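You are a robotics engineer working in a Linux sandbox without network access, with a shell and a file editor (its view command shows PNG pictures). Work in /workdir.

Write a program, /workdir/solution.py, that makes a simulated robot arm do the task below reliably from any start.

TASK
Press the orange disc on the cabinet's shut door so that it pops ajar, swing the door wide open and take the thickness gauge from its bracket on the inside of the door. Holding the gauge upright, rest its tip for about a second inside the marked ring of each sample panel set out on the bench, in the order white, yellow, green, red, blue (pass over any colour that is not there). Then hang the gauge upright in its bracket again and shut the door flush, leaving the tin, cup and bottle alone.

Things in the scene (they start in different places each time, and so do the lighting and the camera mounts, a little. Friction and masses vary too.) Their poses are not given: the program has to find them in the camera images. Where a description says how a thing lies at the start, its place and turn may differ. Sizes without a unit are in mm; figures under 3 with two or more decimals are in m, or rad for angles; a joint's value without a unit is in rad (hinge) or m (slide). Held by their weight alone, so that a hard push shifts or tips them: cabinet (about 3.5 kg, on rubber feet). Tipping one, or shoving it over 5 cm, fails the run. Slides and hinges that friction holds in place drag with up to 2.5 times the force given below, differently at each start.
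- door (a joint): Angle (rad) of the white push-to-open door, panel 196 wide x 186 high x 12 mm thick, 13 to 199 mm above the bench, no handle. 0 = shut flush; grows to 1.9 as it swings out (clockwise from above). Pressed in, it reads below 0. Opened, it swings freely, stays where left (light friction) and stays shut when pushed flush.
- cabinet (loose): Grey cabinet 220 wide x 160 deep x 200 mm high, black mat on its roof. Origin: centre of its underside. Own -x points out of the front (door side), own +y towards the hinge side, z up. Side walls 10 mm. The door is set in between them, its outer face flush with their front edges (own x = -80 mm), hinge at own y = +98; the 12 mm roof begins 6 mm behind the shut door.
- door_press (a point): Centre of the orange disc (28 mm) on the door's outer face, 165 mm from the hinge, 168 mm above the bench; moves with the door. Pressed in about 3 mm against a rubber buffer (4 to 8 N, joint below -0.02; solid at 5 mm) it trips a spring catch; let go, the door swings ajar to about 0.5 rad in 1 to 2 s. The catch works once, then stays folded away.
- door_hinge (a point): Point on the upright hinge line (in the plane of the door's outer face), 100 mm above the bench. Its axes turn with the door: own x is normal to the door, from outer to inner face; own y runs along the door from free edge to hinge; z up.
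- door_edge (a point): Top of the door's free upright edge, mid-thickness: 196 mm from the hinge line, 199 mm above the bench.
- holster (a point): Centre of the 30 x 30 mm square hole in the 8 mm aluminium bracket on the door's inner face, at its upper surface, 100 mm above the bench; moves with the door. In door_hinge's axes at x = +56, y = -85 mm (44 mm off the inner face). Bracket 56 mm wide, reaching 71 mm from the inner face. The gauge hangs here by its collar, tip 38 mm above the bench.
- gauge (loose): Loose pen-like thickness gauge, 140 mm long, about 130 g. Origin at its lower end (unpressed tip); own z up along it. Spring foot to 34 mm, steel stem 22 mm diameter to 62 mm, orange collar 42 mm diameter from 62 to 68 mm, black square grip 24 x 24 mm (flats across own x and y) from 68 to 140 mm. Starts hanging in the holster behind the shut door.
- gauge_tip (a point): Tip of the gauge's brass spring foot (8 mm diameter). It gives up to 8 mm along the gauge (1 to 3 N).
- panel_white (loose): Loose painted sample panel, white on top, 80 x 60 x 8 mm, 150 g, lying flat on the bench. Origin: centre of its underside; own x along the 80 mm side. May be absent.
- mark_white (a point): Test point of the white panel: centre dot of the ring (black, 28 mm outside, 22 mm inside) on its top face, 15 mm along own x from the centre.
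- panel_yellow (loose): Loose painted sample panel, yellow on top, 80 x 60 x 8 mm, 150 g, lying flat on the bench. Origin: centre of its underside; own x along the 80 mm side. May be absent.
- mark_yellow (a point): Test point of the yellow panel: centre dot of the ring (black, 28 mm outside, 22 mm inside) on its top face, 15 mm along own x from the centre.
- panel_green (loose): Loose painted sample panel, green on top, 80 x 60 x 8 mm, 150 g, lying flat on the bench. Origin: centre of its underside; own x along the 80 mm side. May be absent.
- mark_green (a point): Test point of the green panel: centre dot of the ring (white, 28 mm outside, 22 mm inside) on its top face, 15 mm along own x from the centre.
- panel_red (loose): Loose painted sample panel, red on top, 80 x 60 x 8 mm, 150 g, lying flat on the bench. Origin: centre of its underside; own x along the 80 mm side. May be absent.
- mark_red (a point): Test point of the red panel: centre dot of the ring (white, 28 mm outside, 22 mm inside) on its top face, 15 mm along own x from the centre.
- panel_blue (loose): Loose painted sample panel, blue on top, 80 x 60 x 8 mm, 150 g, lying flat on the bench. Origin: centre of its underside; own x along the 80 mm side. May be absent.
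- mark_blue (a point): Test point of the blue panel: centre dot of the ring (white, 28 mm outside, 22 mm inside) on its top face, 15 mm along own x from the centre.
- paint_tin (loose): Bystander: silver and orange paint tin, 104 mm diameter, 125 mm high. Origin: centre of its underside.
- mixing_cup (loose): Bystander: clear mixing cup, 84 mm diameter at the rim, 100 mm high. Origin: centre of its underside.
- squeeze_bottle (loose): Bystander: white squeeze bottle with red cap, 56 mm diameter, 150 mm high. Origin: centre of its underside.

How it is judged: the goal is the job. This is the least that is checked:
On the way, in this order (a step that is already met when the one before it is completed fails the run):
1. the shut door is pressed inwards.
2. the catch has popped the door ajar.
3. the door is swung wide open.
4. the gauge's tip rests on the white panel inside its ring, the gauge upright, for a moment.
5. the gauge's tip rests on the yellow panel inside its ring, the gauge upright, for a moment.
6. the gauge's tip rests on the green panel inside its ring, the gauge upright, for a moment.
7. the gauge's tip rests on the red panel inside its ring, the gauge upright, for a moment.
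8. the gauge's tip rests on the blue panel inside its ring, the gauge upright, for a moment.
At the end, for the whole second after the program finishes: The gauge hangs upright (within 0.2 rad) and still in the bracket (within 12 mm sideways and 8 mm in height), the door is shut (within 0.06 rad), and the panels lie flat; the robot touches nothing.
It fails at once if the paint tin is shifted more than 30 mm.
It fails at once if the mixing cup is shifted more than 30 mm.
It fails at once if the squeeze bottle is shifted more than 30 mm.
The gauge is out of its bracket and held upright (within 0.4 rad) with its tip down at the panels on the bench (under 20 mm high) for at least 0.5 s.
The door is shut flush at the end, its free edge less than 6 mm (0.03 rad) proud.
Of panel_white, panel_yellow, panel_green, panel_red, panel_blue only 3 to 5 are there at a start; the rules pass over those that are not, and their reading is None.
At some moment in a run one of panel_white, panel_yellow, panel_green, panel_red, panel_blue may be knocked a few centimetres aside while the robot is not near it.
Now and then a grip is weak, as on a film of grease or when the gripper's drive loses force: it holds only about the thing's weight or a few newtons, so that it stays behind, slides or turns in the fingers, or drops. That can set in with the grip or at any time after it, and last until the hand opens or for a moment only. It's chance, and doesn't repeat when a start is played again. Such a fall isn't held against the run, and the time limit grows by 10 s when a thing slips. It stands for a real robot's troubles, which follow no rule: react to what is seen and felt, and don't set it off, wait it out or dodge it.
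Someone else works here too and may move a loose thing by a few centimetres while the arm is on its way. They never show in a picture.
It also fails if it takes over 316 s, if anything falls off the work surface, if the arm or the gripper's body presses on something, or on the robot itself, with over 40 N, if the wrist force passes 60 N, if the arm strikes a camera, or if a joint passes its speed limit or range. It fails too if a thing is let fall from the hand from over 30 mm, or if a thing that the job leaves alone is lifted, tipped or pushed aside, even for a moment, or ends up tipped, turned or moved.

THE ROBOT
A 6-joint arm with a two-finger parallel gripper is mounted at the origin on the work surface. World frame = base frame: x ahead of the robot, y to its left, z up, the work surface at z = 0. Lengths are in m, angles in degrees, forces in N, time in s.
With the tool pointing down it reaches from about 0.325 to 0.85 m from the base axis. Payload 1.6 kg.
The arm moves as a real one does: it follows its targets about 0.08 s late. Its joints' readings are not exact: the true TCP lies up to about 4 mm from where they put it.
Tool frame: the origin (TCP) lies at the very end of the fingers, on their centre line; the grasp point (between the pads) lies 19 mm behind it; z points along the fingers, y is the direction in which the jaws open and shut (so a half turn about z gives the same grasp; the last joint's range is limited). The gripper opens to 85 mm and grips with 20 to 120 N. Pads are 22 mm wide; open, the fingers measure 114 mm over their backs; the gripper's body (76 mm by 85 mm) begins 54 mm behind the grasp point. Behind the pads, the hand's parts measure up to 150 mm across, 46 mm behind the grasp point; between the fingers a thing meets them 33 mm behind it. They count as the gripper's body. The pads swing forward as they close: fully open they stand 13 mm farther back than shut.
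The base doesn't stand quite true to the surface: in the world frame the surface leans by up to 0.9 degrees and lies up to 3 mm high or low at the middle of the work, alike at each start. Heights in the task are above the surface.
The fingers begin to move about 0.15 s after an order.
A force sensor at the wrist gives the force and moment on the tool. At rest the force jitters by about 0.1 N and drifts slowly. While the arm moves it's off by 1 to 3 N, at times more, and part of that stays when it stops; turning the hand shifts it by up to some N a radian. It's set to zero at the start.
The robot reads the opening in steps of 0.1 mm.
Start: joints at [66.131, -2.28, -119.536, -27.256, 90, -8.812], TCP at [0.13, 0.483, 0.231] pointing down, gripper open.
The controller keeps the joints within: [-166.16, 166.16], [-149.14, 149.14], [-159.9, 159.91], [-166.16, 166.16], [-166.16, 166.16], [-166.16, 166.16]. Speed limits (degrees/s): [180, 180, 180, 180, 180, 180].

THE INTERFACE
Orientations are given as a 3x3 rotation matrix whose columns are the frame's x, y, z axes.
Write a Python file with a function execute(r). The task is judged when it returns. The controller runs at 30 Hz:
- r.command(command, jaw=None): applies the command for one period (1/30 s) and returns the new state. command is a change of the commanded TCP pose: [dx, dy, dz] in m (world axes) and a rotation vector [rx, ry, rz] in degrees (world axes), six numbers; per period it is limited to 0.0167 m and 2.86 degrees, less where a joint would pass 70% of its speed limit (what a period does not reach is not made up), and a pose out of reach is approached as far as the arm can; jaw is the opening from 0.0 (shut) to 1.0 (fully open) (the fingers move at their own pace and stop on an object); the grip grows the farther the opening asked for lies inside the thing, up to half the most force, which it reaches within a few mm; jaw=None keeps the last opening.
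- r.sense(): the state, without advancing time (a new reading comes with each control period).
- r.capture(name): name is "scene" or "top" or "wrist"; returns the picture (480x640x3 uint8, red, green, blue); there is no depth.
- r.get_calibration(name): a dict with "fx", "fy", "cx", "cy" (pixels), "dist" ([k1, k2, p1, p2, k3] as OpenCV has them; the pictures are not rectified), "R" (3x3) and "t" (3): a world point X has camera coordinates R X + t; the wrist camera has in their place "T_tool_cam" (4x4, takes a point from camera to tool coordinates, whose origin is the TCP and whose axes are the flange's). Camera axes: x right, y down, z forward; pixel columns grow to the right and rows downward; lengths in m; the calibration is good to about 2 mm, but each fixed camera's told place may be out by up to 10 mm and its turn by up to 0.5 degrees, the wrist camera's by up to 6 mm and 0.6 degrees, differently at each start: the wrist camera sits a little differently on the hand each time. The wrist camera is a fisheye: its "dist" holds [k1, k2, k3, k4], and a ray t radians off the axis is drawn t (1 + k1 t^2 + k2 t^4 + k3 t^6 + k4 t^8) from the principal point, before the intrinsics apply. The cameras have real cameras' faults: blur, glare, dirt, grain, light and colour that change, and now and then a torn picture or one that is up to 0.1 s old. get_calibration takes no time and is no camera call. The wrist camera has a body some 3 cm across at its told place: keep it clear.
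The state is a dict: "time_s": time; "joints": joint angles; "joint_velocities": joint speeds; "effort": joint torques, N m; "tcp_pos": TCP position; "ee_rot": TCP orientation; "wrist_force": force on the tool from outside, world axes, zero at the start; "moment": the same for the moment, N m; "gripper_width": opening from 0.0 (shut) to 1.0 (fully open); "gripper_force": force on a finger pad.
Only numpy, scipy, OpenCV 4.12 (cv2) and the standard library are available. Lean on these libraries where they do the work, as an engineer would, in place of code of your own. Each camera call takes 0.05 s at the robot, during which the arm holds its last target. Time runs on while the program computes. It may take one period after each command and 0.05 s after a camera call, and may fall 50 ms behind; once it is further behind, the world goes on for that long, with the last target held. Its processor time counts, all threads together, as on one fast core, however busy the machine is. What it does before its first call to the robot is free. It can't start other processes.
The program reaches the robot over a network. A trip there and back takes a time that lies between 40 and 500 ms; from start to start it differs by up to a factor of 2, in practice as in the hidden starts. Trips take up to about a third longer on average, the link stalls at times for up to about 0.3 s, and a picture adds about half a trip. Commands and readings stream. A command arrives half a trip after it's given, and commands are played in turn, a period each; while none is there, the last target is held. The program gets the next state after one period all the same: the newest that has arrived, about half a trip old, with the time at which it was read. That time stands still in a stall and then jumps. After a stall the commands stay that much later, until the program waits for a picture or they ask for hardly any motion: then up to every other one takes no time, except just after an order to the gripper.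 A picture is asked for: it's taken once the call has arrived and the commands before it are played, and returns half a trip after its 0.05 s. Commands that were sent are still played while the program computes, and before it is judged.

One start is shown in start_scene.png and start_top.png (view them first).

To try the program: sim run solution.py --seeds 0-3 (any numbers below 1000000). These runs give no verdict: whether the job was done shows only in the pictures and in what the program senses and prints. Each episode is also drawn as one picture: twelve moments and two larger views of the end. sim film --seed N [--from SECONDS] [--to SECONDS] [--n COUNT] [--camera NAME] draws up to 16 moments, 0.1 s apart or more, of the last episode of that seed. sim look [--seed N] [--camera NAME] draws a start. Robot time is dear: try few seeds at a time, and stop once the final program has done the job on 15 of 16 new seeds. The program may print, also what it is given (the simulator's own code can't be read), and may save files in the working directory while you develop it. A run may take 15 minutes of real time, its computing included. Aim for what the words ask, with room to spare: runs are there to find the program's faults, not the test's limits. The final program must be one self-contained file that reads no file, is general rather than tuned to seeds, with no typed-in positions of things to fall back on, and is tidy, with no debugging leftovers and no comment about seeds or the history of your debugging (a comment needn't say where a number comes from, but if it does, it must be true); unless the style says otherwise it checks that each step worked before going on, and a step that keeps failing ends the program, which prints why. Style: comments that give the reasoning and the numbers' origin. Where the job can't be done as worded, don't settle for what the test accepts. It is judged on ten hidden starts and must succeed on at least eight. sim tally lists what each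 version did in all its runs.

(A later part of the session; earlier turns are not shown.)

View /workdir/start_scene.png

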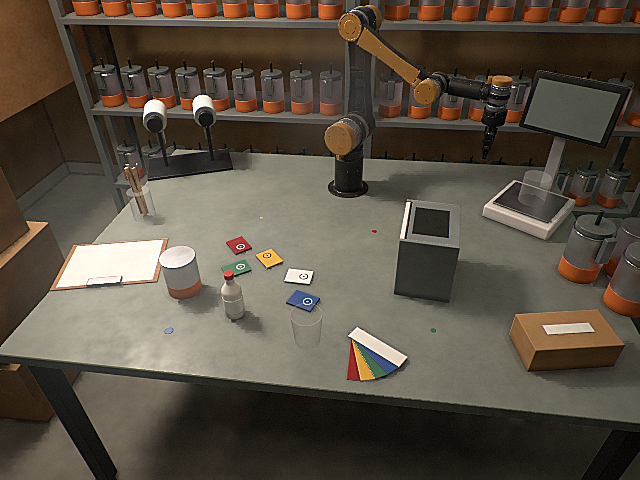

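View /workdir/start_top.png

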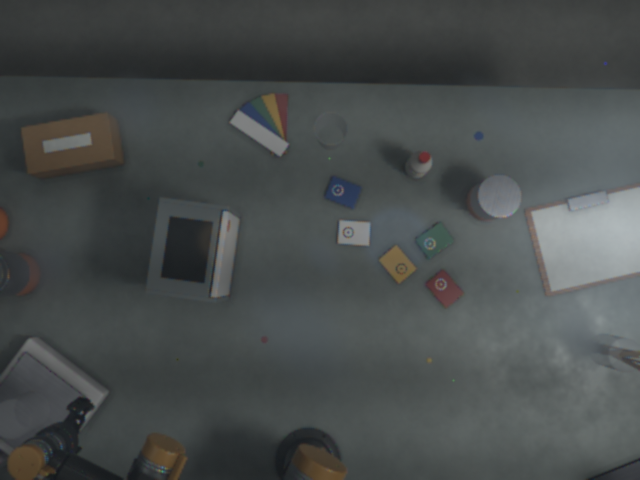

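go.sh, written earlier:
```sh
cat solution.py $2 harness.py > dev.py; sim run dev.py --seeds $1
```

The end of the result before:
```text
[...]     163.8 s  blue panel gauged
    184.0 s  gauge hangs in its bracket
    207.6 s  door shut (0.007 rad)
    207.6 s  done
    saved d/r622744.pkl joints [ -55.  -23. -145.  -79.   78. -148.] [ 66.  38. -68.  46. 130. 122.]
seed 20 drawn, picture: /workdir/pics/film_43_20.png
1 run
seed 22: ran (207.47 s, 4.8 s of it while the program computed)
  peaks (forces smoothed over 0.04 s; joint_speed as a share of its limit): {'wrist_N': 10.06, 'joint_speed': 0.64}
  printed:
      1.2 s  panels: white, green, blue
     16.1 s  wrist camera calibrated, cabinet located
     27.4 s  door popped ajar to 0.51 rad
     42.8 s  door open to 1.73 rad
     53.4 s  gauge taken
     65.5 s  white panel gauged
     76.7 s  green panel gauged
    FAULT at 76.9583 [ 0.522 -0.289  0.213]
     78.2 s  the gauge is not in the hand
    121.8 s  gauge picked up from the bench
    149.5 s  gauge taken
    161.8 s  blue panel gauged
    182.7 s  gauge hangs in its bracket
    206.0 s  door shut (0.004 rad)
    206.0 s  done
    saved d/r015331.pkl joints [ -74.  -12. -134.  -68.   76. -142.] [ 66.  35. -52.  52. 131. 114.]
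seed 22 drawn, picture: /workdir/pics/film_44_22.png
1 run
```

```bash
cd /workdir && md5sum solution.py && sim run solution.py --seeds 300-307 2>&1 | tee run300.log | tail -150
```

```text
e902f4c0f5d0c78cc6c32dc7dda1ffde  solution.py
seed 300: ran (132.02 s, 3.08 s of it while the program computed)
  peaks (forces smoothed over 0.04 s; joint_speed as a share of its limit): {'wrist_N': 10.26, 'joint_speed': 0.52}; upsets: ['panel_yellow was moved 15 mm at 56.1 s']
  printed:
      1.0 s  panels: yellow, red, blue
     15.8 s  wrist camera calibrated, cabinet located
     26.3 s  door popped ajar to 0.51 rad
     41.4 s  door open to 1.74 rad
     51.6 s  gauge taken
     65.2 s  yellow panel gauged
     76.0 s  red panel gauged
     87.0 s  blue panel gauged
    107.1 s  gauge hangs in its bracket
    130.5 s  door shut (0.004 rad)
    130.5 s  done
seed 301: ran (158.71 s, 3.47 s of it while the program computed)
  peaks (forces smoothed over 0.04 s; joint_speed as a share of its limit): {'wrist_N': 10.47, 'joint_speed': 0.51}; upsets: ['panel_white was moved 23 mm at 70.1 s']
  printed:
      1.1 s  panels: white, yellow, green, blue
     16.2 s  wrist camera calibrated, cabinet located
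     27.0 s  door popped ajar to 0.51 rad
     42.4 s  door open to 1.74 rad
     51.4 s  the gauge is not in the hand
     66.3 s  gauge taken
     79.2 s  white panel gauged
     90.1 s  yellow panel gauged
    101.9 s  green panel gauged
    112.5 s  blue panel gauged
    133.4 s  gauge hangs in its bracket
    157.2 s  door shut (0.005 rad)
    157.2 s  done
seed 302: ran (163.11 s, 3.39 s of it while the program computed)
  peaks (forces smoothed over 0.04 s; joint_speed as a share of its limit): {'wrist_N': 10.16, 'joint_speed': 0.49}; upsets: ['panel_white was moved 35 mm at 57.3 s']
  printed:
      1.3 s  panels: white, yellow, green, red, blue
     16.8 s  wrist camera calibrated, cabinet located
     27.7 s  door popped ajar to 0.52 rad
     43.2 s  door open to 1.74 rad
     53.7 s  gauge taken
     69.4 s  white panel gauged
     82.3 s  yellow panel gauged
     93.7 s  green panel gauged
    105.5 s  red panel gauged
    116.7 s  blue panel gauged
    137.9 s  gauge hangs in its bracket
    161.6 s  door shut (0.005 rad)
    161.6 s  done
seed 303: ran (138.38 s, 3.65 s of it while the program computed)
  peaks (forces smoothed over 0.04 s; joint_speed as a share of its limit): {'wrist_N': 10.12, 'joint_speed': 0.52}; upsets: ['panel_blue knocked at 47.9 s']
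  printed:
      0.8 s  panels: white, green, red, blue
     15.4 s  wrist camera calibrated, cabinet located
     25.7 s  door popped ajar to 0.51 rad
     40.6 s  door open to 1.74 rad
     50.3 s  gauge taken
     61.9 s  white panel gauged
     72.3 s  green panel gauged
     82.7 s  red panel gauged
     94.7 s  blue panel gauged
    114.1 s  gauge hangs in its bracket
    136.9 s  door shut (0.005 rad)
    136.9 s  done
seed 304: ran (129.77 s, 2.86 s of it while the program computed)
  peaks (forces smoothed over 0.04 s; joint_speed as a share of its limit): {'wrist_N': 10.2, 'joint_speed': 0.52}
  printed:
      1.0 s  panels: green, red, blue
     15.3 s  wrist camera calibrated, cabinet located
     25.8 s  door popped ajar to 0.50 rad
     41.0 s  door open to 1.74 rad
     51.0 s  gauge taken
     62.2 s  green panel gauged
     72.9 s  red panel gauged
     84.1 s  blue panel gauged
    105.0 s  gauge hangs in its bracket
    128.3 s  door shut (-0.001 rad)
    128.3 s  done
seed 305: ran (73.54 s, 1.73 s of it while the program computed)
  peaks (forces smoothed over 0.04 s; joint_speed as a share of its limit): {'wrist_N': 28.66, 'joint_speed': 0.5}; upsets: ['panel_white knocked at 15.7 s', 'panel_white was moved 32 mm at 31.7 s']
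  printed:
      0.9 s  panels: white, yellow, green
     14.6 s  wrist camera calibrated, cabinet located
     25.3 s  door popped ajar to 0.51 rad
     40.6 s  door open to 1.73 rad
     50.8 s  gauge taken
     72.1 s  stopped: the tip does not come to rest in the white ring
seed 306: ran (128.19 s, 3.1 s of it while the program computed)
  peaks (forces smoothed over 0.04 s; joint_speed as a share of its limit): {'wrist_N': 9.91, 'joint_speed': 0.5}; upsets: ['panel_green was moved 31 mm at 53.1 s']
  printed:
      0.8 s  panels: green, red, blue
     14.5 s  wrist camera calibrated, cabinet located
     25.4 s  door popped ajar to 0.51 rad
     40.2 s  door open to 1.73 rad
     49.9 s  gauge taken
     61.7 s  green panel gauged
     71.5 s  red panel gauged
     82.5 s  blue panel gauged
    103.1 s  gauge hangs in its bracket
    126.7 s  door shut (-0.000 rad)
    126.7 s  done
seed 307: ran (154.91 s, 3.27 s of it while the program computed)
  peaks (forces smoothed over 0.04 s; joint_speed as a share of its limit): {'wrist_N': 10.02, 'joint_speed': 0.53}
  printed:
      1.1 s  panels: white, yellow, green, red, blue
     16.2 s  wrist camera calibrated, cabinet located
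     26.8 s  door popped ajar to 0.51 rad
     42.2 s  door open to 1.72 rad
     52.5 s  gauge taken
     65.5 s  white panel gauged
     76.0 s  yellow panel gauged
     87.8 s  green panel gauged
     98.8 s  red panel gauged
    109.4 s  blue panel gauged
    130.1 s  gauge hangs in its bracket
    153.4 s  door shut (0.002 rad)
    153.4 s  done
seed 300 drawn, picture: /workdir/pics/film_52_300.png
seed 301 drawn, picture: /workdir/pics/film_52_301.png
seed 302 drawn, picture: /workdir/pics/film_52_302.png
seed 303 drawn, picture: /workdir/pics/film_52_303.png
seed 304 drawn, picture: /workdir/pics/film_52_304.png
seed 305 drawn, picture: /workdir/pics/film_52_305.png
seed 306 drawn, picture: /workdir/pics/film_52_306.png
seed 307 drawn, picture: /workdir/pics/film_52_307.png
8 run
```

View /workdir/pics/film_52_305.png

```bash
cd /workdir && sed -n 1,520p solution.py
```

```bash
cd /workdir && sed -n 520,860p solution.py
```

```bash
cd /workdir && sed -n 860,1300p solution.py; cat go.sh dbg.py ed.py; ls
```

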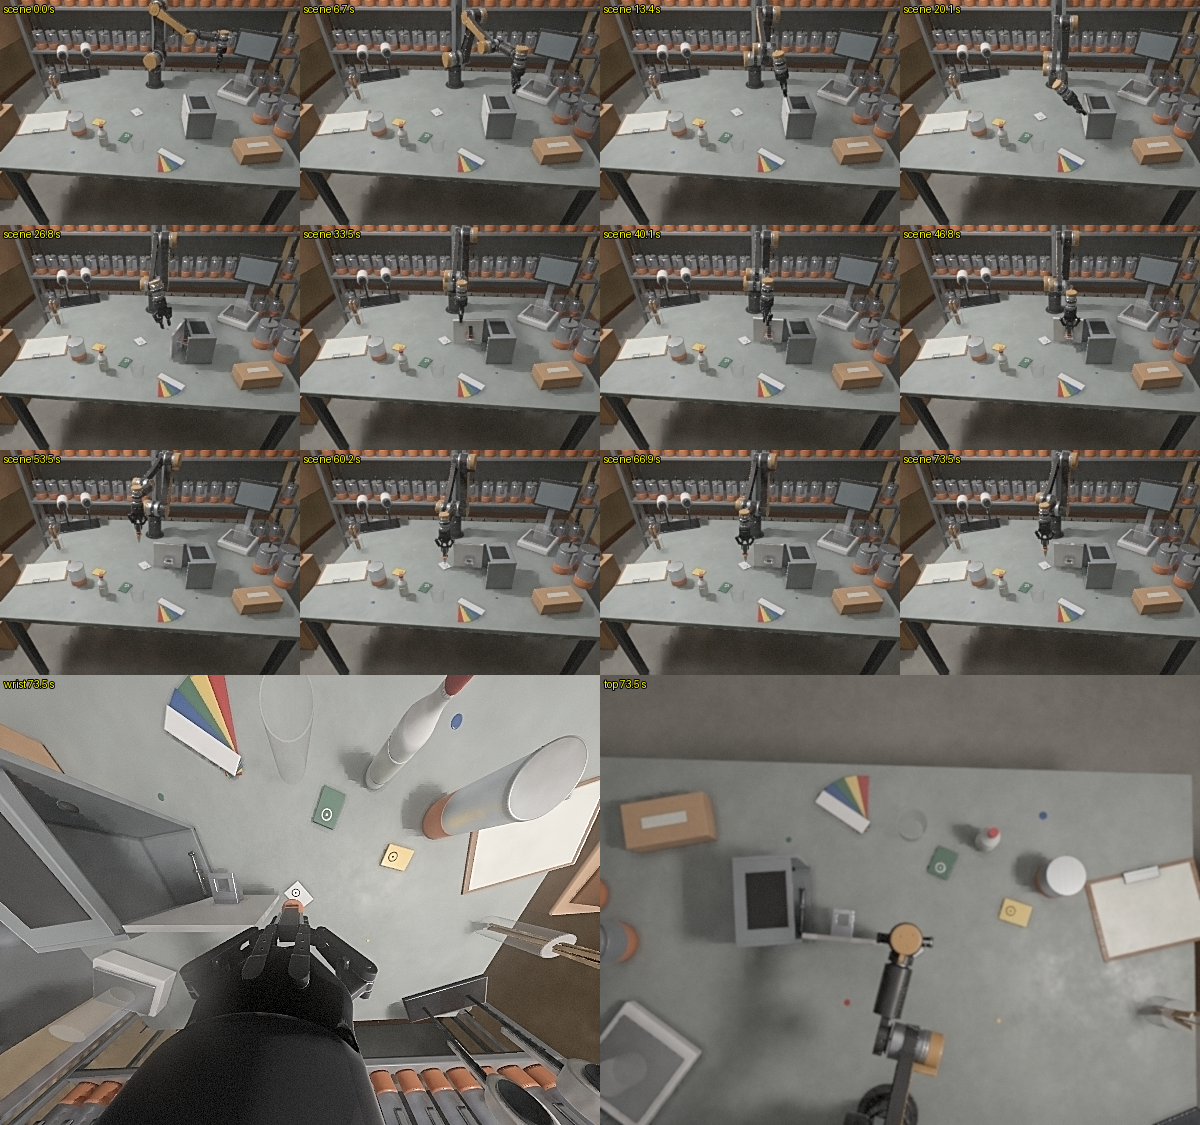

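```text
"""Open the push-to-open cabinet, gauge the sample panels, put the gauge back, shut the door.

The top camera only says roughly where things are (it may be 2 cm out). Everything the hand
touches is measured again with the wrist camera, whose mounting error is first calibrated on
the black mat on the cabinet's roof. Contacts are found with the wrist force sensor.

Units are m, rad, N and s. Sizes come from the task's description unless marked as measured.
"""
import itertools

import cv2
import numpy as np
from scipy.ndimage import maximum_filter
from scipy.optimize import least_squares, minimize
from scipy.spatial.distance import cdist
from scipy.spatial.transform import Rotation

PERIOD = 1 / 30
UP = np.array([0.0, 0.0, 1.0])
TRIES = 3
COLOURS = ("white", "yellow", "green", "red", "blue")
# The square of bench ahead of the arm that is searched in top pictures.
REACH_MIDDLE, REACH_HALF = np.array([0.5, 0.0, 0.0]), 0.62

# Cabinet, in its own axes.
MAT_HALF = (0.05, 0.07)             # measured with the wrist camera; the mat is centred
ROOF = 0.2
HINGE = np.array([-0.08, 0.098, 0.0])

# Door, in the hinge's axes, with heights above the bench.
DISC = np.array([0.0, -0.165, 0.168])
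HOLSTER = np.array([0.056, -0.085, 0.1])
# The fingers straddle the door's top 20 mm, far enough out to miss the gauge's bracket.
STRADDLE = np.array([0.006, -0.145, 0.179])
WIDE_OPEN = 1.75                    # 100 degrees, a little short of the stop at 1.9

# Gauge, in heights above its tip.
COLLAR, COLLAR_TOP, GAUGE_TOP = 0.062, 0.068, 0.14
COLLAR_RADIUS, GRIP_HALF = 0.021, 0.012
# With the grasp point here the whole pad lies on the grip, the gauge's top stays 9 mm short
# of the palm, and at the bracket the gripper's body stays 9 mm above the door.
FRESH_GRIP = 0.116
# Lying on its collar and the end of its grip, the gauge points its tip up by this much.
LYING_PITCH = np.arcsin((COLLAR_RADIUS - GRIP_HALF) / (GAUGE_TOP - COLLAR_TOP))

# Hand.
FULL_OPENING, PAD_HALF, GRASP_POINT = 0.085, 0.011, 0.019
PRESS_TILT = 0.7                    # leaning the hand keeps all but the fingertips off the door
PICK_TILT = 0.95                    # the gripper's body then stays 20 mm above the bench
PANEL_TOP = 0.008
CLEAR = 0.225                       # 25 mm over the cabinet and its door
TRAVEL = 0.17                       # the tip passes 20 mm over the bottle, the tallest bystander
HOVER = 0.08                        # the collar hides part of a ring less than 57 mm below the tip

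# Least correlation for a ring. Measured: rings in full view reach 0.9 from the wrist, 0.7 or
# more from the top and 0.68 in a burnt-out picture; other things reach about 0.5.
RING_MATCH = 0.6
LYING_MATCH = 1.0                   # least score for the lying gauge; measured: 2.7 to 4.7


class Failure(Exception):
    """A step kept failing; the program ends."""


class Dropped(Exception):
    """The gauge is no longer between the fingers."""


class Slipped(Exception):
    """The gauge has moved so far in the fingers that it needs a new grip."""


# ---------------------------------------------------------------- geometry

def rot(vector):
    return Rotation.from_rotvec(vector).as_matrix()


def rot_z(angle):
    return rot(UP * angle)


def tool_axes(yaw, tilt=0.0):
    """Hand pointing down with its camera towards `yaw`; `tilt` swings the fingers that way."""
    return rot_z(yaw) @ rot([0, -tilt, 0]) @ np.diag([1.0, -1.0, -1.0])


def bearing(vector):
    return np.arctan2(vector[1], vector[0])


def wrap(angle):
    return (angle + np.pi) % (2 * np.pi) - np.pi


def in_reach(places):
    """Ahead of the arm and within its working ring, with 3 cm to spare for the cameras' error."""
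    radius = np.hypot(places[..., 0], places[..., 1])
    return (radius > 0.295) & (radius < 0.88) & (places[..., 0] > 0.1)


def span(half, step):
    n = round(half / step)
    return np.arange(-n, n + 1) * step


def plane_grid(half, step, yaw=0.0):
    """Coordinates of a square picture's pixels in axes turned by `yaw`."""
    x, y = np.meshgrid(span(half, step), span(half, step))
    return x * np.cos(yaw) + y * np.sin(yaw), y * np.cos(yaw) - x * np.sin(yaw)


# An outline is an array (point, 2, 3): points on a thing's edges, each with a second point
# 1 mm farther along the edge, which gives the edge's direction in a picture.

def line(a, b, n):
    a, b = np.array(a, float), np.array(b, float)
    points = a + np.linspace(0.1, 0.9, n)[:, None] * (b - a)
    return np.stack([points, points + 0.001 * (b - a) / np.linalg.norm(b - a)], axis=1)


def rectangle(half_x, half_y, z, n):
    corners = [(half_x * i, half_y * j, z) for i, j in ((1, -1), (1, 1), (-1, 1), (-1, -1))]
    return np.vstack([line(corners[k], corners[(k + 1) % 4], n) for k in range(4)])


def arc(radius, z, start, end, n):
    a = np.linspace(start, end, n)[:, None] + [0, 0.001 / radius]
    return np.stack([radius * np.cos(a), radius * np.sin(a), z + 0 * a], axis=-1)


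MAT_OUTLINE = rectangle(*MAT_HALF, ROOF, 16)


class Cabinet:
    """The cabinet's pose: x, y, z, yaw and the bench's lean about x and y."""

    def __init__(self, pose):
        self.pose = np.array(pose, float)
        self.origin, self.yaw = self.pose[:3], self.pose[3]
        self.axes = rot([*self.pose[4:6], 0]) @ rot_z(self.yaw)

    def world(self, points):
        return self.origin + points @ self.axes.T

    def door(self, angle, points):
        """World position of points given in the hinge's axes, with the door at `angle`."""
        return self.world(HINGE + np.asarray(points) @ rot_z(-angle).T)

    def above_bench(self, point, height):
        """The point `height` above the bench, which is the plane the cabinet stands on."""
        normal = self.axes[:, 2]
        return point + UP * (height - (point - self.origin) @ normal / normal[2])


# ---------------------------------------------------------------- vision

# Weights of red, green and blue in which these two looks stand out.
ORANGE, DARK = np.array([1.0, -0.5, -0.5]), np.full(3, -0.5)


class View:
    """A picture and the camera that took it. `tool` is the hand's pose for the wrist camera,
    `mount` the correction (shift and turn, tool axes) to that camera's told place."""

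    def __init__(self, image, calibration, tool=None, mount=None):
        self.rgb = image.astype(np.float32)
        self.smooth = cv2.GaussianBlur(self.rgb, (0, 0), 0.7)
        self.calibration, self.tool, self.mount = calibration, tool, mount

    def camera(self):
        if self.tool is None:
            axes = np.asarray(self.calibration["R"]).T
            return -axes @ self.calibration["t"], axes
        (p, R), T = self.tool, np.asarray(self.calibration["T_tool_cam"])
        return p + R @ (T[:3, 3] + self.mount[:3]), R @ rot(self.mount[3:]) @ T[:3, :3]

    def project(self, points):
        c = self.calibration
        place, axes = self.camera()
        local = ((points - place) @ axes).reshape(-1, 1, 3)
        K = np.array([[c["fx"], 0, c["cx"]], [0, c["fy"], c["cy"]], [0, 0, 1]])
        flat = local[..., :2] / np.maximum(local[..., 2:], 1e-4)
        if self.tool is None:       # the fixed cameras' told distortion is zero
            pixels = flat * [c["fx"], c["fy"]] + [c["cx"], c["cy"]]
        else:
            pixels = cv2.fisheye.distortPoints(flat, K, np.asarray(c["dist"], float))
        return pixels.reshape(*points.shape[:-1], 2)

    def sample(self, pixels):
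        flat = pixels.reshape(-1, *pixels.shape[-2:]).astype(np.float32)
        colours = cv2.remap(self.smooth, flat, None, cv2.INTER_CUBIC,
                            borderMode=cv2.BORDER_REPLICATE)
        return colours.reshape(*pixels.shape[:-1], 3)

    def plan(self, centre, half, step):
        """The level plane through `centre` as seen from straight above, and its pixels' places."""
        x, y = plane_grid(half, step)
        places = centre + np.dstack([x, y, 0 * x])
        return self.sample(self.project(places)), places

    def edges(self, outline):
        """Pixels of an outline, and the unit normals to it there."""
        pixels = self.project(outline)
        normals = (pixels[..., 1, ::-1] - pixels[..., 0, ::-1]) * [-1, 1]
        return pixels[..., 0, :], normals / (np.linalg.norm(normals, axis=-1, keepdims=True) + 1e-9)

    def support(self, outlines, inside=None):
        """How well outlines lie on the picture's edges. Glossy parts may be lighter or darker
        than their ground, so any step in colour counts, unless `inside` says in which colour
        the side to the outline's left (from above) stands out. The root keeps one strong edge
        from outvoting many faint ones."""
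        pixels, normals = self.edges(outlines)
        step = self.sample(pixels - 0.8 * normals) - self.sample(pixels + 0.8 * normals)
        size = np.linalg.norm(step, axis=-1) if inside is None else step @ inside
        return np.sqrt(np.maximum(size, 0)).mean(axis=-1)

    def is_orange(self, points, ground):
        """Whether `points` look clearly warmer than the white or grey `ground` beside them."""
        def warmth(places):
            red, _, blue = self.sample(self.project(places)).mean(axis=0)
            return (red - blue) / (red + blue + 10)
        # Measured: 0.05 in a burnt-out picture, mostly 0.2, and 0.003 with nothing there.
        return warmth(points) - warmth(ground) > 0.03


def log_light(colours):
    """Differences of this do not depend on the exposure; the offset quiets the grain in black."""
    return np.log(np.maximum(colours, 0) + 10)


def best_fit(score, *ranges):
    """Maximise score(rows of figures) on a grid, then between the grid's points; a range of one
    value stays fixed. Returns the figures and their score over the grid's median (the contrast)."""
    grid = np.array(list(itertools.product(*ranges)))
    scores = np.concatenate([score(part) for part in np.array_split(grid, len(grid) // 2000 + 1)])
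    start = grid[scores.argmax()]
    steps = np.array([row * (r[1] - r[0]) for row, r in zip(np.eye(len(ranges)), ranges) if len(r) > 1])
    simplex = np.vstack([np.zeros(len(steps)), np.eye(len(steps)) / 2])
    fit = minimize(lambda z: -score((start + z @ steps)[None])[0], simplex[0], method="Nelder-Mead",
                   options={"initial_simplex": simplex, "maxfev": 30 * len(steps)})
    return start + fit.x @ steps, -fit.fun / np.median(scores)


def correlate(image, template, window, floor):
    """Normalised correlation over the template's `window`. Where the picture varies by less
    than `floor` it counts as blank."""
    def summed(values, weights):
        return cv2.filter2D(values, -1, weights.astype(np.float32), borderType=cv2.BORDER_REPLICATE)

    mean = window / window.sum()
    pattern = (template - template[window].mean()) / template[window].std() * mean
    image = image - image.mean()
    variance = np.maximum(summed(image ** 2, mean) - summed(image, mean) ** 2, 0)
    return summed(image, pattern) / np.sqrt(variance + floor ** 2)


def search_mat(view, centre, half, yaws):
    """Centre and yaw of the best match for a dark mat on a lighter roof. Only a band along its
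    edge is compared, as the mat may shine and the open doorway beside it is as dark."""
    step = 0.004
    image, places = view.plan(centre, half, step)
    image = log_light(image.mean(axis=2))
    image = np.tanh((image - cv2.GaussianBlur(image, (0, 0), 2.5)) / 0.03)
    reachable, matches = in_reach(places), []
    for yaw in yaws:
        x, y = plane_grid(0.1, step, yaw)
        outside = np.maximum(abs(x) - MAT_HALF[0], abs(y) - MAT_HALF[1])
        score = correlate(image, np.tanh(outside / 0.003), abs(outside) < 0.01, 0.3) * reachable
        at = np.unravel_index(score.argmax(), score.shape)
        matches.append((score[at], places[at], yaw))
    return max(matches, key=lambda match: match[0])[1:]


def mat_edges(view, cabinet, reach):
    """Steps from mat to roof within `reach` of where the model has them: their pixels,
    their normals, which of them were seen, and how many should have been."""
    outline = cabinet.world(MAT_OUTLINE)
    pixels, normals = view.edges(outline)
    centre = view.project(cabinet.world(UP * ROOF))
    normals *= np.sign(((pixels - centre) * normals).sum(axis=1))[:, None]
    scale = view.calibration["fx"] / np.linalg.norm(view.camera()[0] - cabinet.world(UP * ROOF))
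    trials = pixels[:, None] + span(reach * scale, 0.1)[:, None] * normals[:, None]
    rise = (view.sample(trials + 0.7 * normals[:, None])
            - view.sample(trials - 0.7 * normals[:, None])).mean(axis=2)
    exposed = np.ones(len(pixels), bool)
    if view.tool is not None:       # the fingers hide what lies behind the pads' near side
        place, (tcp, axes) = view.camera()[0], view.tool
        eye, rays = (place - tcp) @ axes, (outline[:, 0] - place) @ axes
        exposed = eye[0] - rays[:, 0] * eye[2] / rays[:, 2] > PAD_HALF + 0.004
    edges = trials[np.arange(len(trials)), rise.argmax(axis=1)]
    return edges, normals, exposed & (rise.max(axis=1) > 3), exposed.sum()


def fit_mat(views, guesses, pose_spread, mount_spread=None):
    """Fit the cabinet's pose, and the wrist camera's mount if that is given a spread, to the
    mat's edges. `guesses` holds a rough cabinet for each view. The spreads say how far each
    figure is expected to be from the first guess and the present mount.
    Returns the cabinet and the smallest share of edge points that fit in any one view."""
    calibrating = mount_spread is not None
    # The last figure is how far light bleeds over the edge, in pixels.
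    prior = np.r_[guesses[0].pose, views[0].mount if calibrating else [], 0.0]
    spread = np.r_[pose_spread, mount_spread if calibrating else [], 0.5]

    def misses(x):
        points = Cabinet(x[:6]).world(MAT_OUTLINE[:, 0])
        for view, (pixels, normals, seen, _) in zip(views, found):
            if calibrating:
                view.mount = x[6:12]
            yield (((view.project(points) - pixels) * normals).sum(axis=1) - x[-1])[seen]

    def residuals(z):               # edges scatter by 0.2 pixels, and neighbours err alike
        return np.r_[np.concatenate(list(misses(prior + z * spread))) / 0.5, z]

    z = np.zeros(len(prior))
    for reach in (0.009, 0.004, 0.003):     # short of the door's bright edge, 18 mm from the mat
        found = [mat_edges(view, guess, reach) for view, guess in zip(views, guesses)]
        z = least_squares(residuals, z, loss="soft_l1", max_nfev=15).x
        x = prior + z * spread
        list(misses(x))                     # leaves the views with the fitted mount
        guesses = [Cabinet(x[:6])] * len(views)
    return guesses[0], min((abs(miss) < 0.8).sum() / max(due, 30)
                           for miss, (*_, due) in zip(misses(x), found))


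def locate_cabinet(view, centre, half, yaws, lean=(0.0, 0.0)):
    """The cabinet in one view, given its roof's height (that of `centre`), or None."""
    middle, yaw = search_mat(view, centre, half, yaws)
    pose = np.r_[middle - rot([*lean, 0]) @ UP * ROOF, yaw, lean]
    cabinet, share = fit_mat([view], [Cabinet(pose)], [0.01, 0.01, 1e-5, 0.1, 1e-5, 1e-5])
    return cabinet if share > 0.6 else None


def door_gap(view, cabinet):
    """Contrast of the shut door's top with the dark gap behind it: tells front from back."""
    def brightness(x):
        points = line((x, -0.09, ROOF), (x, 0.09, ROOF), 30)[:, 0]
        return view.sample(view.project(cabinet.world(points))).mean()
    return brightness(-0.074) - brightness(-0.065)


DOOR_OUTLINE = np.vstack([
    line((0, 0, 0.199), (0, -0.196, 0.199), 24),
    line((0.012, 0, 0.199), (0.012, -0.196, 0.199), 24),
    line((0, -0.196, 0.199), (0.012, -0.196, 0.199), 3)])
DISC_OUTLINE = DISC + arc(0.014, 0, 0, 2 * np.pi, 24)[..., [2, 0, 1]] * [1, -1, 1]
BRACKET_OUTLINE = np.vstack([
    line((0.083, -0.113, 0.1), (0.083, -0.057, 0.1), 12),
    line((0.03, -0.113, 0.1), (0.083, -0.113, 0.1), 8),
    line((0.03, -0.057, 0.1), (0.083, -0.057, 0.1), 8)])


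def door_angle(view, cabinet, angles, disc_side):
    """The angle at which the door best fits a view, and the fit's contrast. The white door
    can all but vanish against a bright bench, so the disc or the bracket counts as well."""
    def score(rows):
        def support(outline, inside=None):
            return view.support(np.array([cabinet.door(a, outline) for a, in rows]), inside)

        if disc_side:
            return support(np.vstack([DOOR_OUTLINE, DISC_OUTLINE])) + 0.7 * support(DISC_OUTLINE, ORANGE)
        return support(np.vstack([DOOR_OUTLINE, BRACKET_OUTLINE]))

    (angle,), contrast = best_fit(score, angles)
    return angle, contrast


def disc_is_at(view, cabinet, angle):
    disc, door = (cabinet.door(angle, DISC + (DISC_OUTLINE[:, 0] - DISC) * scale) for scale in (0.5, 1.7))
    return view.is_orange(disc, door)


def find_rings(view, centre, half, step):
    """(Panel's colour, place) of the rings near `centre`, the clearest last."""
    image, places = view.plan(centre, half, step)
    radius = np.hypot(*plane_grid(0.022, step))
    ring = 1.0 * ((abs(radius - 0.0125) < 0.0015) | (radius < 0.002))
    score = correlate(image.mean(axis=2), cv2.GaussianBlur(ring, (0, 0), 0.002 / step), radius < 0.021, 1.0)
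    size = abs(score) * in_reach(places)

    def colour_around(place, *radii):
        points = place + np.vstack([arc(r, 0, 0, 2 * np.pi, 40)[:, 0] for r in radii])
        return np.median(view.sample(view.project(points)), axis=0) + 5

    rings = []
    peaks = zip(*np.nonzero((size == maximum_filter(size, 15)) & (size > RING_MATCH)))
    for at in sorted(peaks, key=lambda peak: size[peak]):
        # Taking the paint's colour relative to the grey bench cancels the light's colour.
        paint = np.log(colour_around(places[at], 0.019, 0.022))
        tint = paint - np.log(colour_around(places[at], 0.07, 0.09, 0.11))
        if score[at] > 0:           # a white ring
            colour = ("red", "green", "blue")[tint.argmax()]
        else:                       # burnt-out white looks warm only beside a bluish bench
            colour = "yellow" if min(tint[0] - tint[2], paint[0] - paint[2]) > 0.12 else "white"
        rings.append((colour, places[at]))
    return rings


def rings_from_top(view):
    return dict(find_rings(view, REACH_MIDDLE + UP * PANEL_TOP, REACH_HALF, 0.002))


def pick_ring(rings, colour, marks):
    """The place of the ring that belongs to the panel of this colour, or None. From close by,
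    glare can bleach yellow to white, so those two are also told apart by where they last lay."""
    twin = {"white": "yellow", "yellow": "white"}.get(colour)
    choices = []
    for seen, place in rings:
        to_own = np.linalg.norm((place - marks[colour])[:2])
        to_twin = np.linalg.norm((place - marks[twin])[:2]) if twin in marks else np.inf
        # Two panels' rings are at least 50 mm apart.
        if (seen == colour and to_twin > 0.025) or (seen == twin and to_twin > to_own):
            choices.append((seen != colour, to_own, place))
    return min(choices, key=lambda choice: choice[:2])[2] if choices else None


# The gauge from above, with its own x towards the camera. Measured in wrist pictures: the
# grip's edges are chamfered by 1.5 mm, and an orange stripe runs round it from 78 to 84 mm.
FLAT_HALF = GRIP_HALF - 0.0015
RIM = arc(COLLAR_RADIUS, COLLAR + 0.001, -1.5, 1.5, 24)
# These three edges run so that the black lies to their left.
BANDS = np.vstack([line((GRIP_HALF, -0.011 * way, z), (GRIP_HALF, 0.011 * way, z), 8)
                   for z, way in ((0.069, 1), (0.078, -1), (0.083, 1))])
TOP_FACE = np.vstack([rectangle(FLAT_HALF, FLAT_HALF, GAUGE_TOP, 6),
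                      rectangle(GRIP_HALF, GRIP_HALF, GAUGE_TOP - 0.0015, 6)])
# Of the held gauge's top, only this part of the far edge stands out against the bench.
TOP_EDGE = line((-FLAT_HALF, 0.01, GAUGE_TOP), (-FLAT_HALF, -0.005, GAUGE_TOP), 10)


def placed(outline, origins, turns):
    """One copy of an outline for each origin and Rotation."""
    return origins[:, None, None] + np.einsum("nij,pkj->npki", turns.as_matrix(), outline)


def find_hanging_gauge(view, holster, facing):
    """The tip's place and the yaw, within 45 degrees of `facing`, of the gauge in the bracket,
    or None if the collar's orange is not there. The stem has 4 mm of play in the hole, and the door
    may have yielded a little when the gauge was hung up."""
    def score(rows):
        pose = holster - UP * COLLAR + rows * [1, 1, 0], Rotation.from_rotvec(rows * UP)
        return (view.support(placed(TOP_FACE, *pose)) + 0.7 * view.support(placed(RIM, *pose), ORANGE)
                + 0.5 * view.support(placed(BANDS, *pose), DARK))

    (x, y, yaw), _ = best_fit(score, span(0.009, 0.001), span(0.006, 0.001),
                              facing + span(np.pi / 4, 0.08))
    tip = holster + [x, y, -COLLAR]
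    collar, bracket = (tip + arc(radius, COLLAR_TOP, facing - 1.5, facing + 1.5, 24)[:, 0]
                       for radius in (0.018, 0.027))
    return (tip, yaw) if view.is_orange(collar, bracket) else None


def lying(x, y):
    """A point of the lying gauge, from the collar's centre with x towards the tip."""
    return x, y, x * np.tan(LYING_PITCH)


# Its outline from above: grip, stem and tapered nose on either side, and the grip's end.
LYING_OUTLINE = np.vstack(
    [line(lying(x0, side * y0), lying(x1, side * y1), n) for side in (-1, 1) for x0, y0, x1, y1, n in
     ((-0.075, 0.012, -0.02, 0.012, 7), (0.005, 0.011, 0.031, 0.011, 3), (0.031, 0.011, 0.052, 0.006, 3))]
    + [line(lying(-0.075, -0.012), lying(-0.075, 0.012), 4)])
# Points on the collar, the stripe, the plain grip and the stem.
LYING_PATCHES = [np.array([lying(x, y) for x in xs for y in np.linspace(-half, half, n)])
                 for xs, half, n in (((-0.002, 0.002), 0.018, 5), ((-0.016,), 0.008, 3),
                                     ((-0.035, -0.05), 0.006, 2), ((0.016, 0.026), 0.006, 2))]


def lying_score(view, rows):
    """For rows of (collar's x, y, z, heading of the tip): how well the picture shows the gauge's
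    outline and its orange parts. Brightness is no guide, as the black grip can mirror a lamp."""
    turns = Rotation.from_rotvec(rows[:, 3:] * UP)
    axes = turns.as_matrix().transpose(0, 2, 1)
    collar, stripe, grip, stem = (
        log_light(view.sample(view.project(rows[:, None, :3] + patch @ axes))).mean(axis=1) @ ORANGE
        for patch in LYING_PATCHES)
    orange = 0.7 * collar + 0.3 * stripe - np.maximum(grip, stem)
    return view.support(placed(LYING_OUTLINE, rows[:, :3], turns)) * np.sqrt(np.maximum(orange, 0))


def find_fallen_gauge(view, before, centre):
    """Score, collar's place and heading of the gauge in a top view. Only places that have
    turned orange since the view `before` are tried, which rules out the bench's other things."""
    def orangeness(picture):
        image, places = picture.plan(centre, REACH_HALF, 0.003)
        warmth = log_light(image) @ ORANGE
        return warmth - np.median(warmth), places

    now, places = orangeness(view)
    gain = np.minimum(now, now - maximum_filter(orangeness(before)[0], 3)) * in_reach(places)
    # Enough places to leave some over after a knocked red or yellow panel, which covers 530.
    spots = places.reshape(-1, 3)[np.argsort(-gain, axis=None)[:1000]]
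    headings = span(np.pi, 0.12)
    scores = np.array([lying_score(view, np.c_[spots, np.full(len(spots), h)]) for h in headings])
    turn, spot = np.unravel_index(scores.argmax(), scores.shape)
    return scores.max(), spots[spot], headings[turn]


class Grip:
    """How the gauge sits in the fingers. The flat pads fix all but three figures: the gauge's
    height `along` at the grasp point, its `shift` from there across the pads, and the `tilt`
    of the hand at which the gauge is upright."""

    def __init__(self, along, shift=0.0, tilt=0.0):
        self.along, self.shift, self.tilt = along, shift, tilt

    def in_tool(self, points):
        from_grasp = np.asarray(points) + [self.shift, 0, -self.along]
        return from_grasp @ tool_axes(0, self.tilt) - UP * GRASP_POINT

    def tcp_for(self, tip, yaw):
        return tip - tool_axes(yaw, self.tilt) @ self.in_tool(np.zeros(3))


def measure_grip(view, alongs, shifts, tilts):
    """The grip within these ranges that best fits a wrist view, and the fit's contrast. The
    collar and stripe are sharp and give one figure. Only the top's edge tells a slide from a
    turn; it can be 2 pixels out, so it is used for that alone, and a turn needs clear evidence."""
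    tcp, axes = view.tool
    outline = np.vstack([RIM, BANDS, TOP_EDGE])
```

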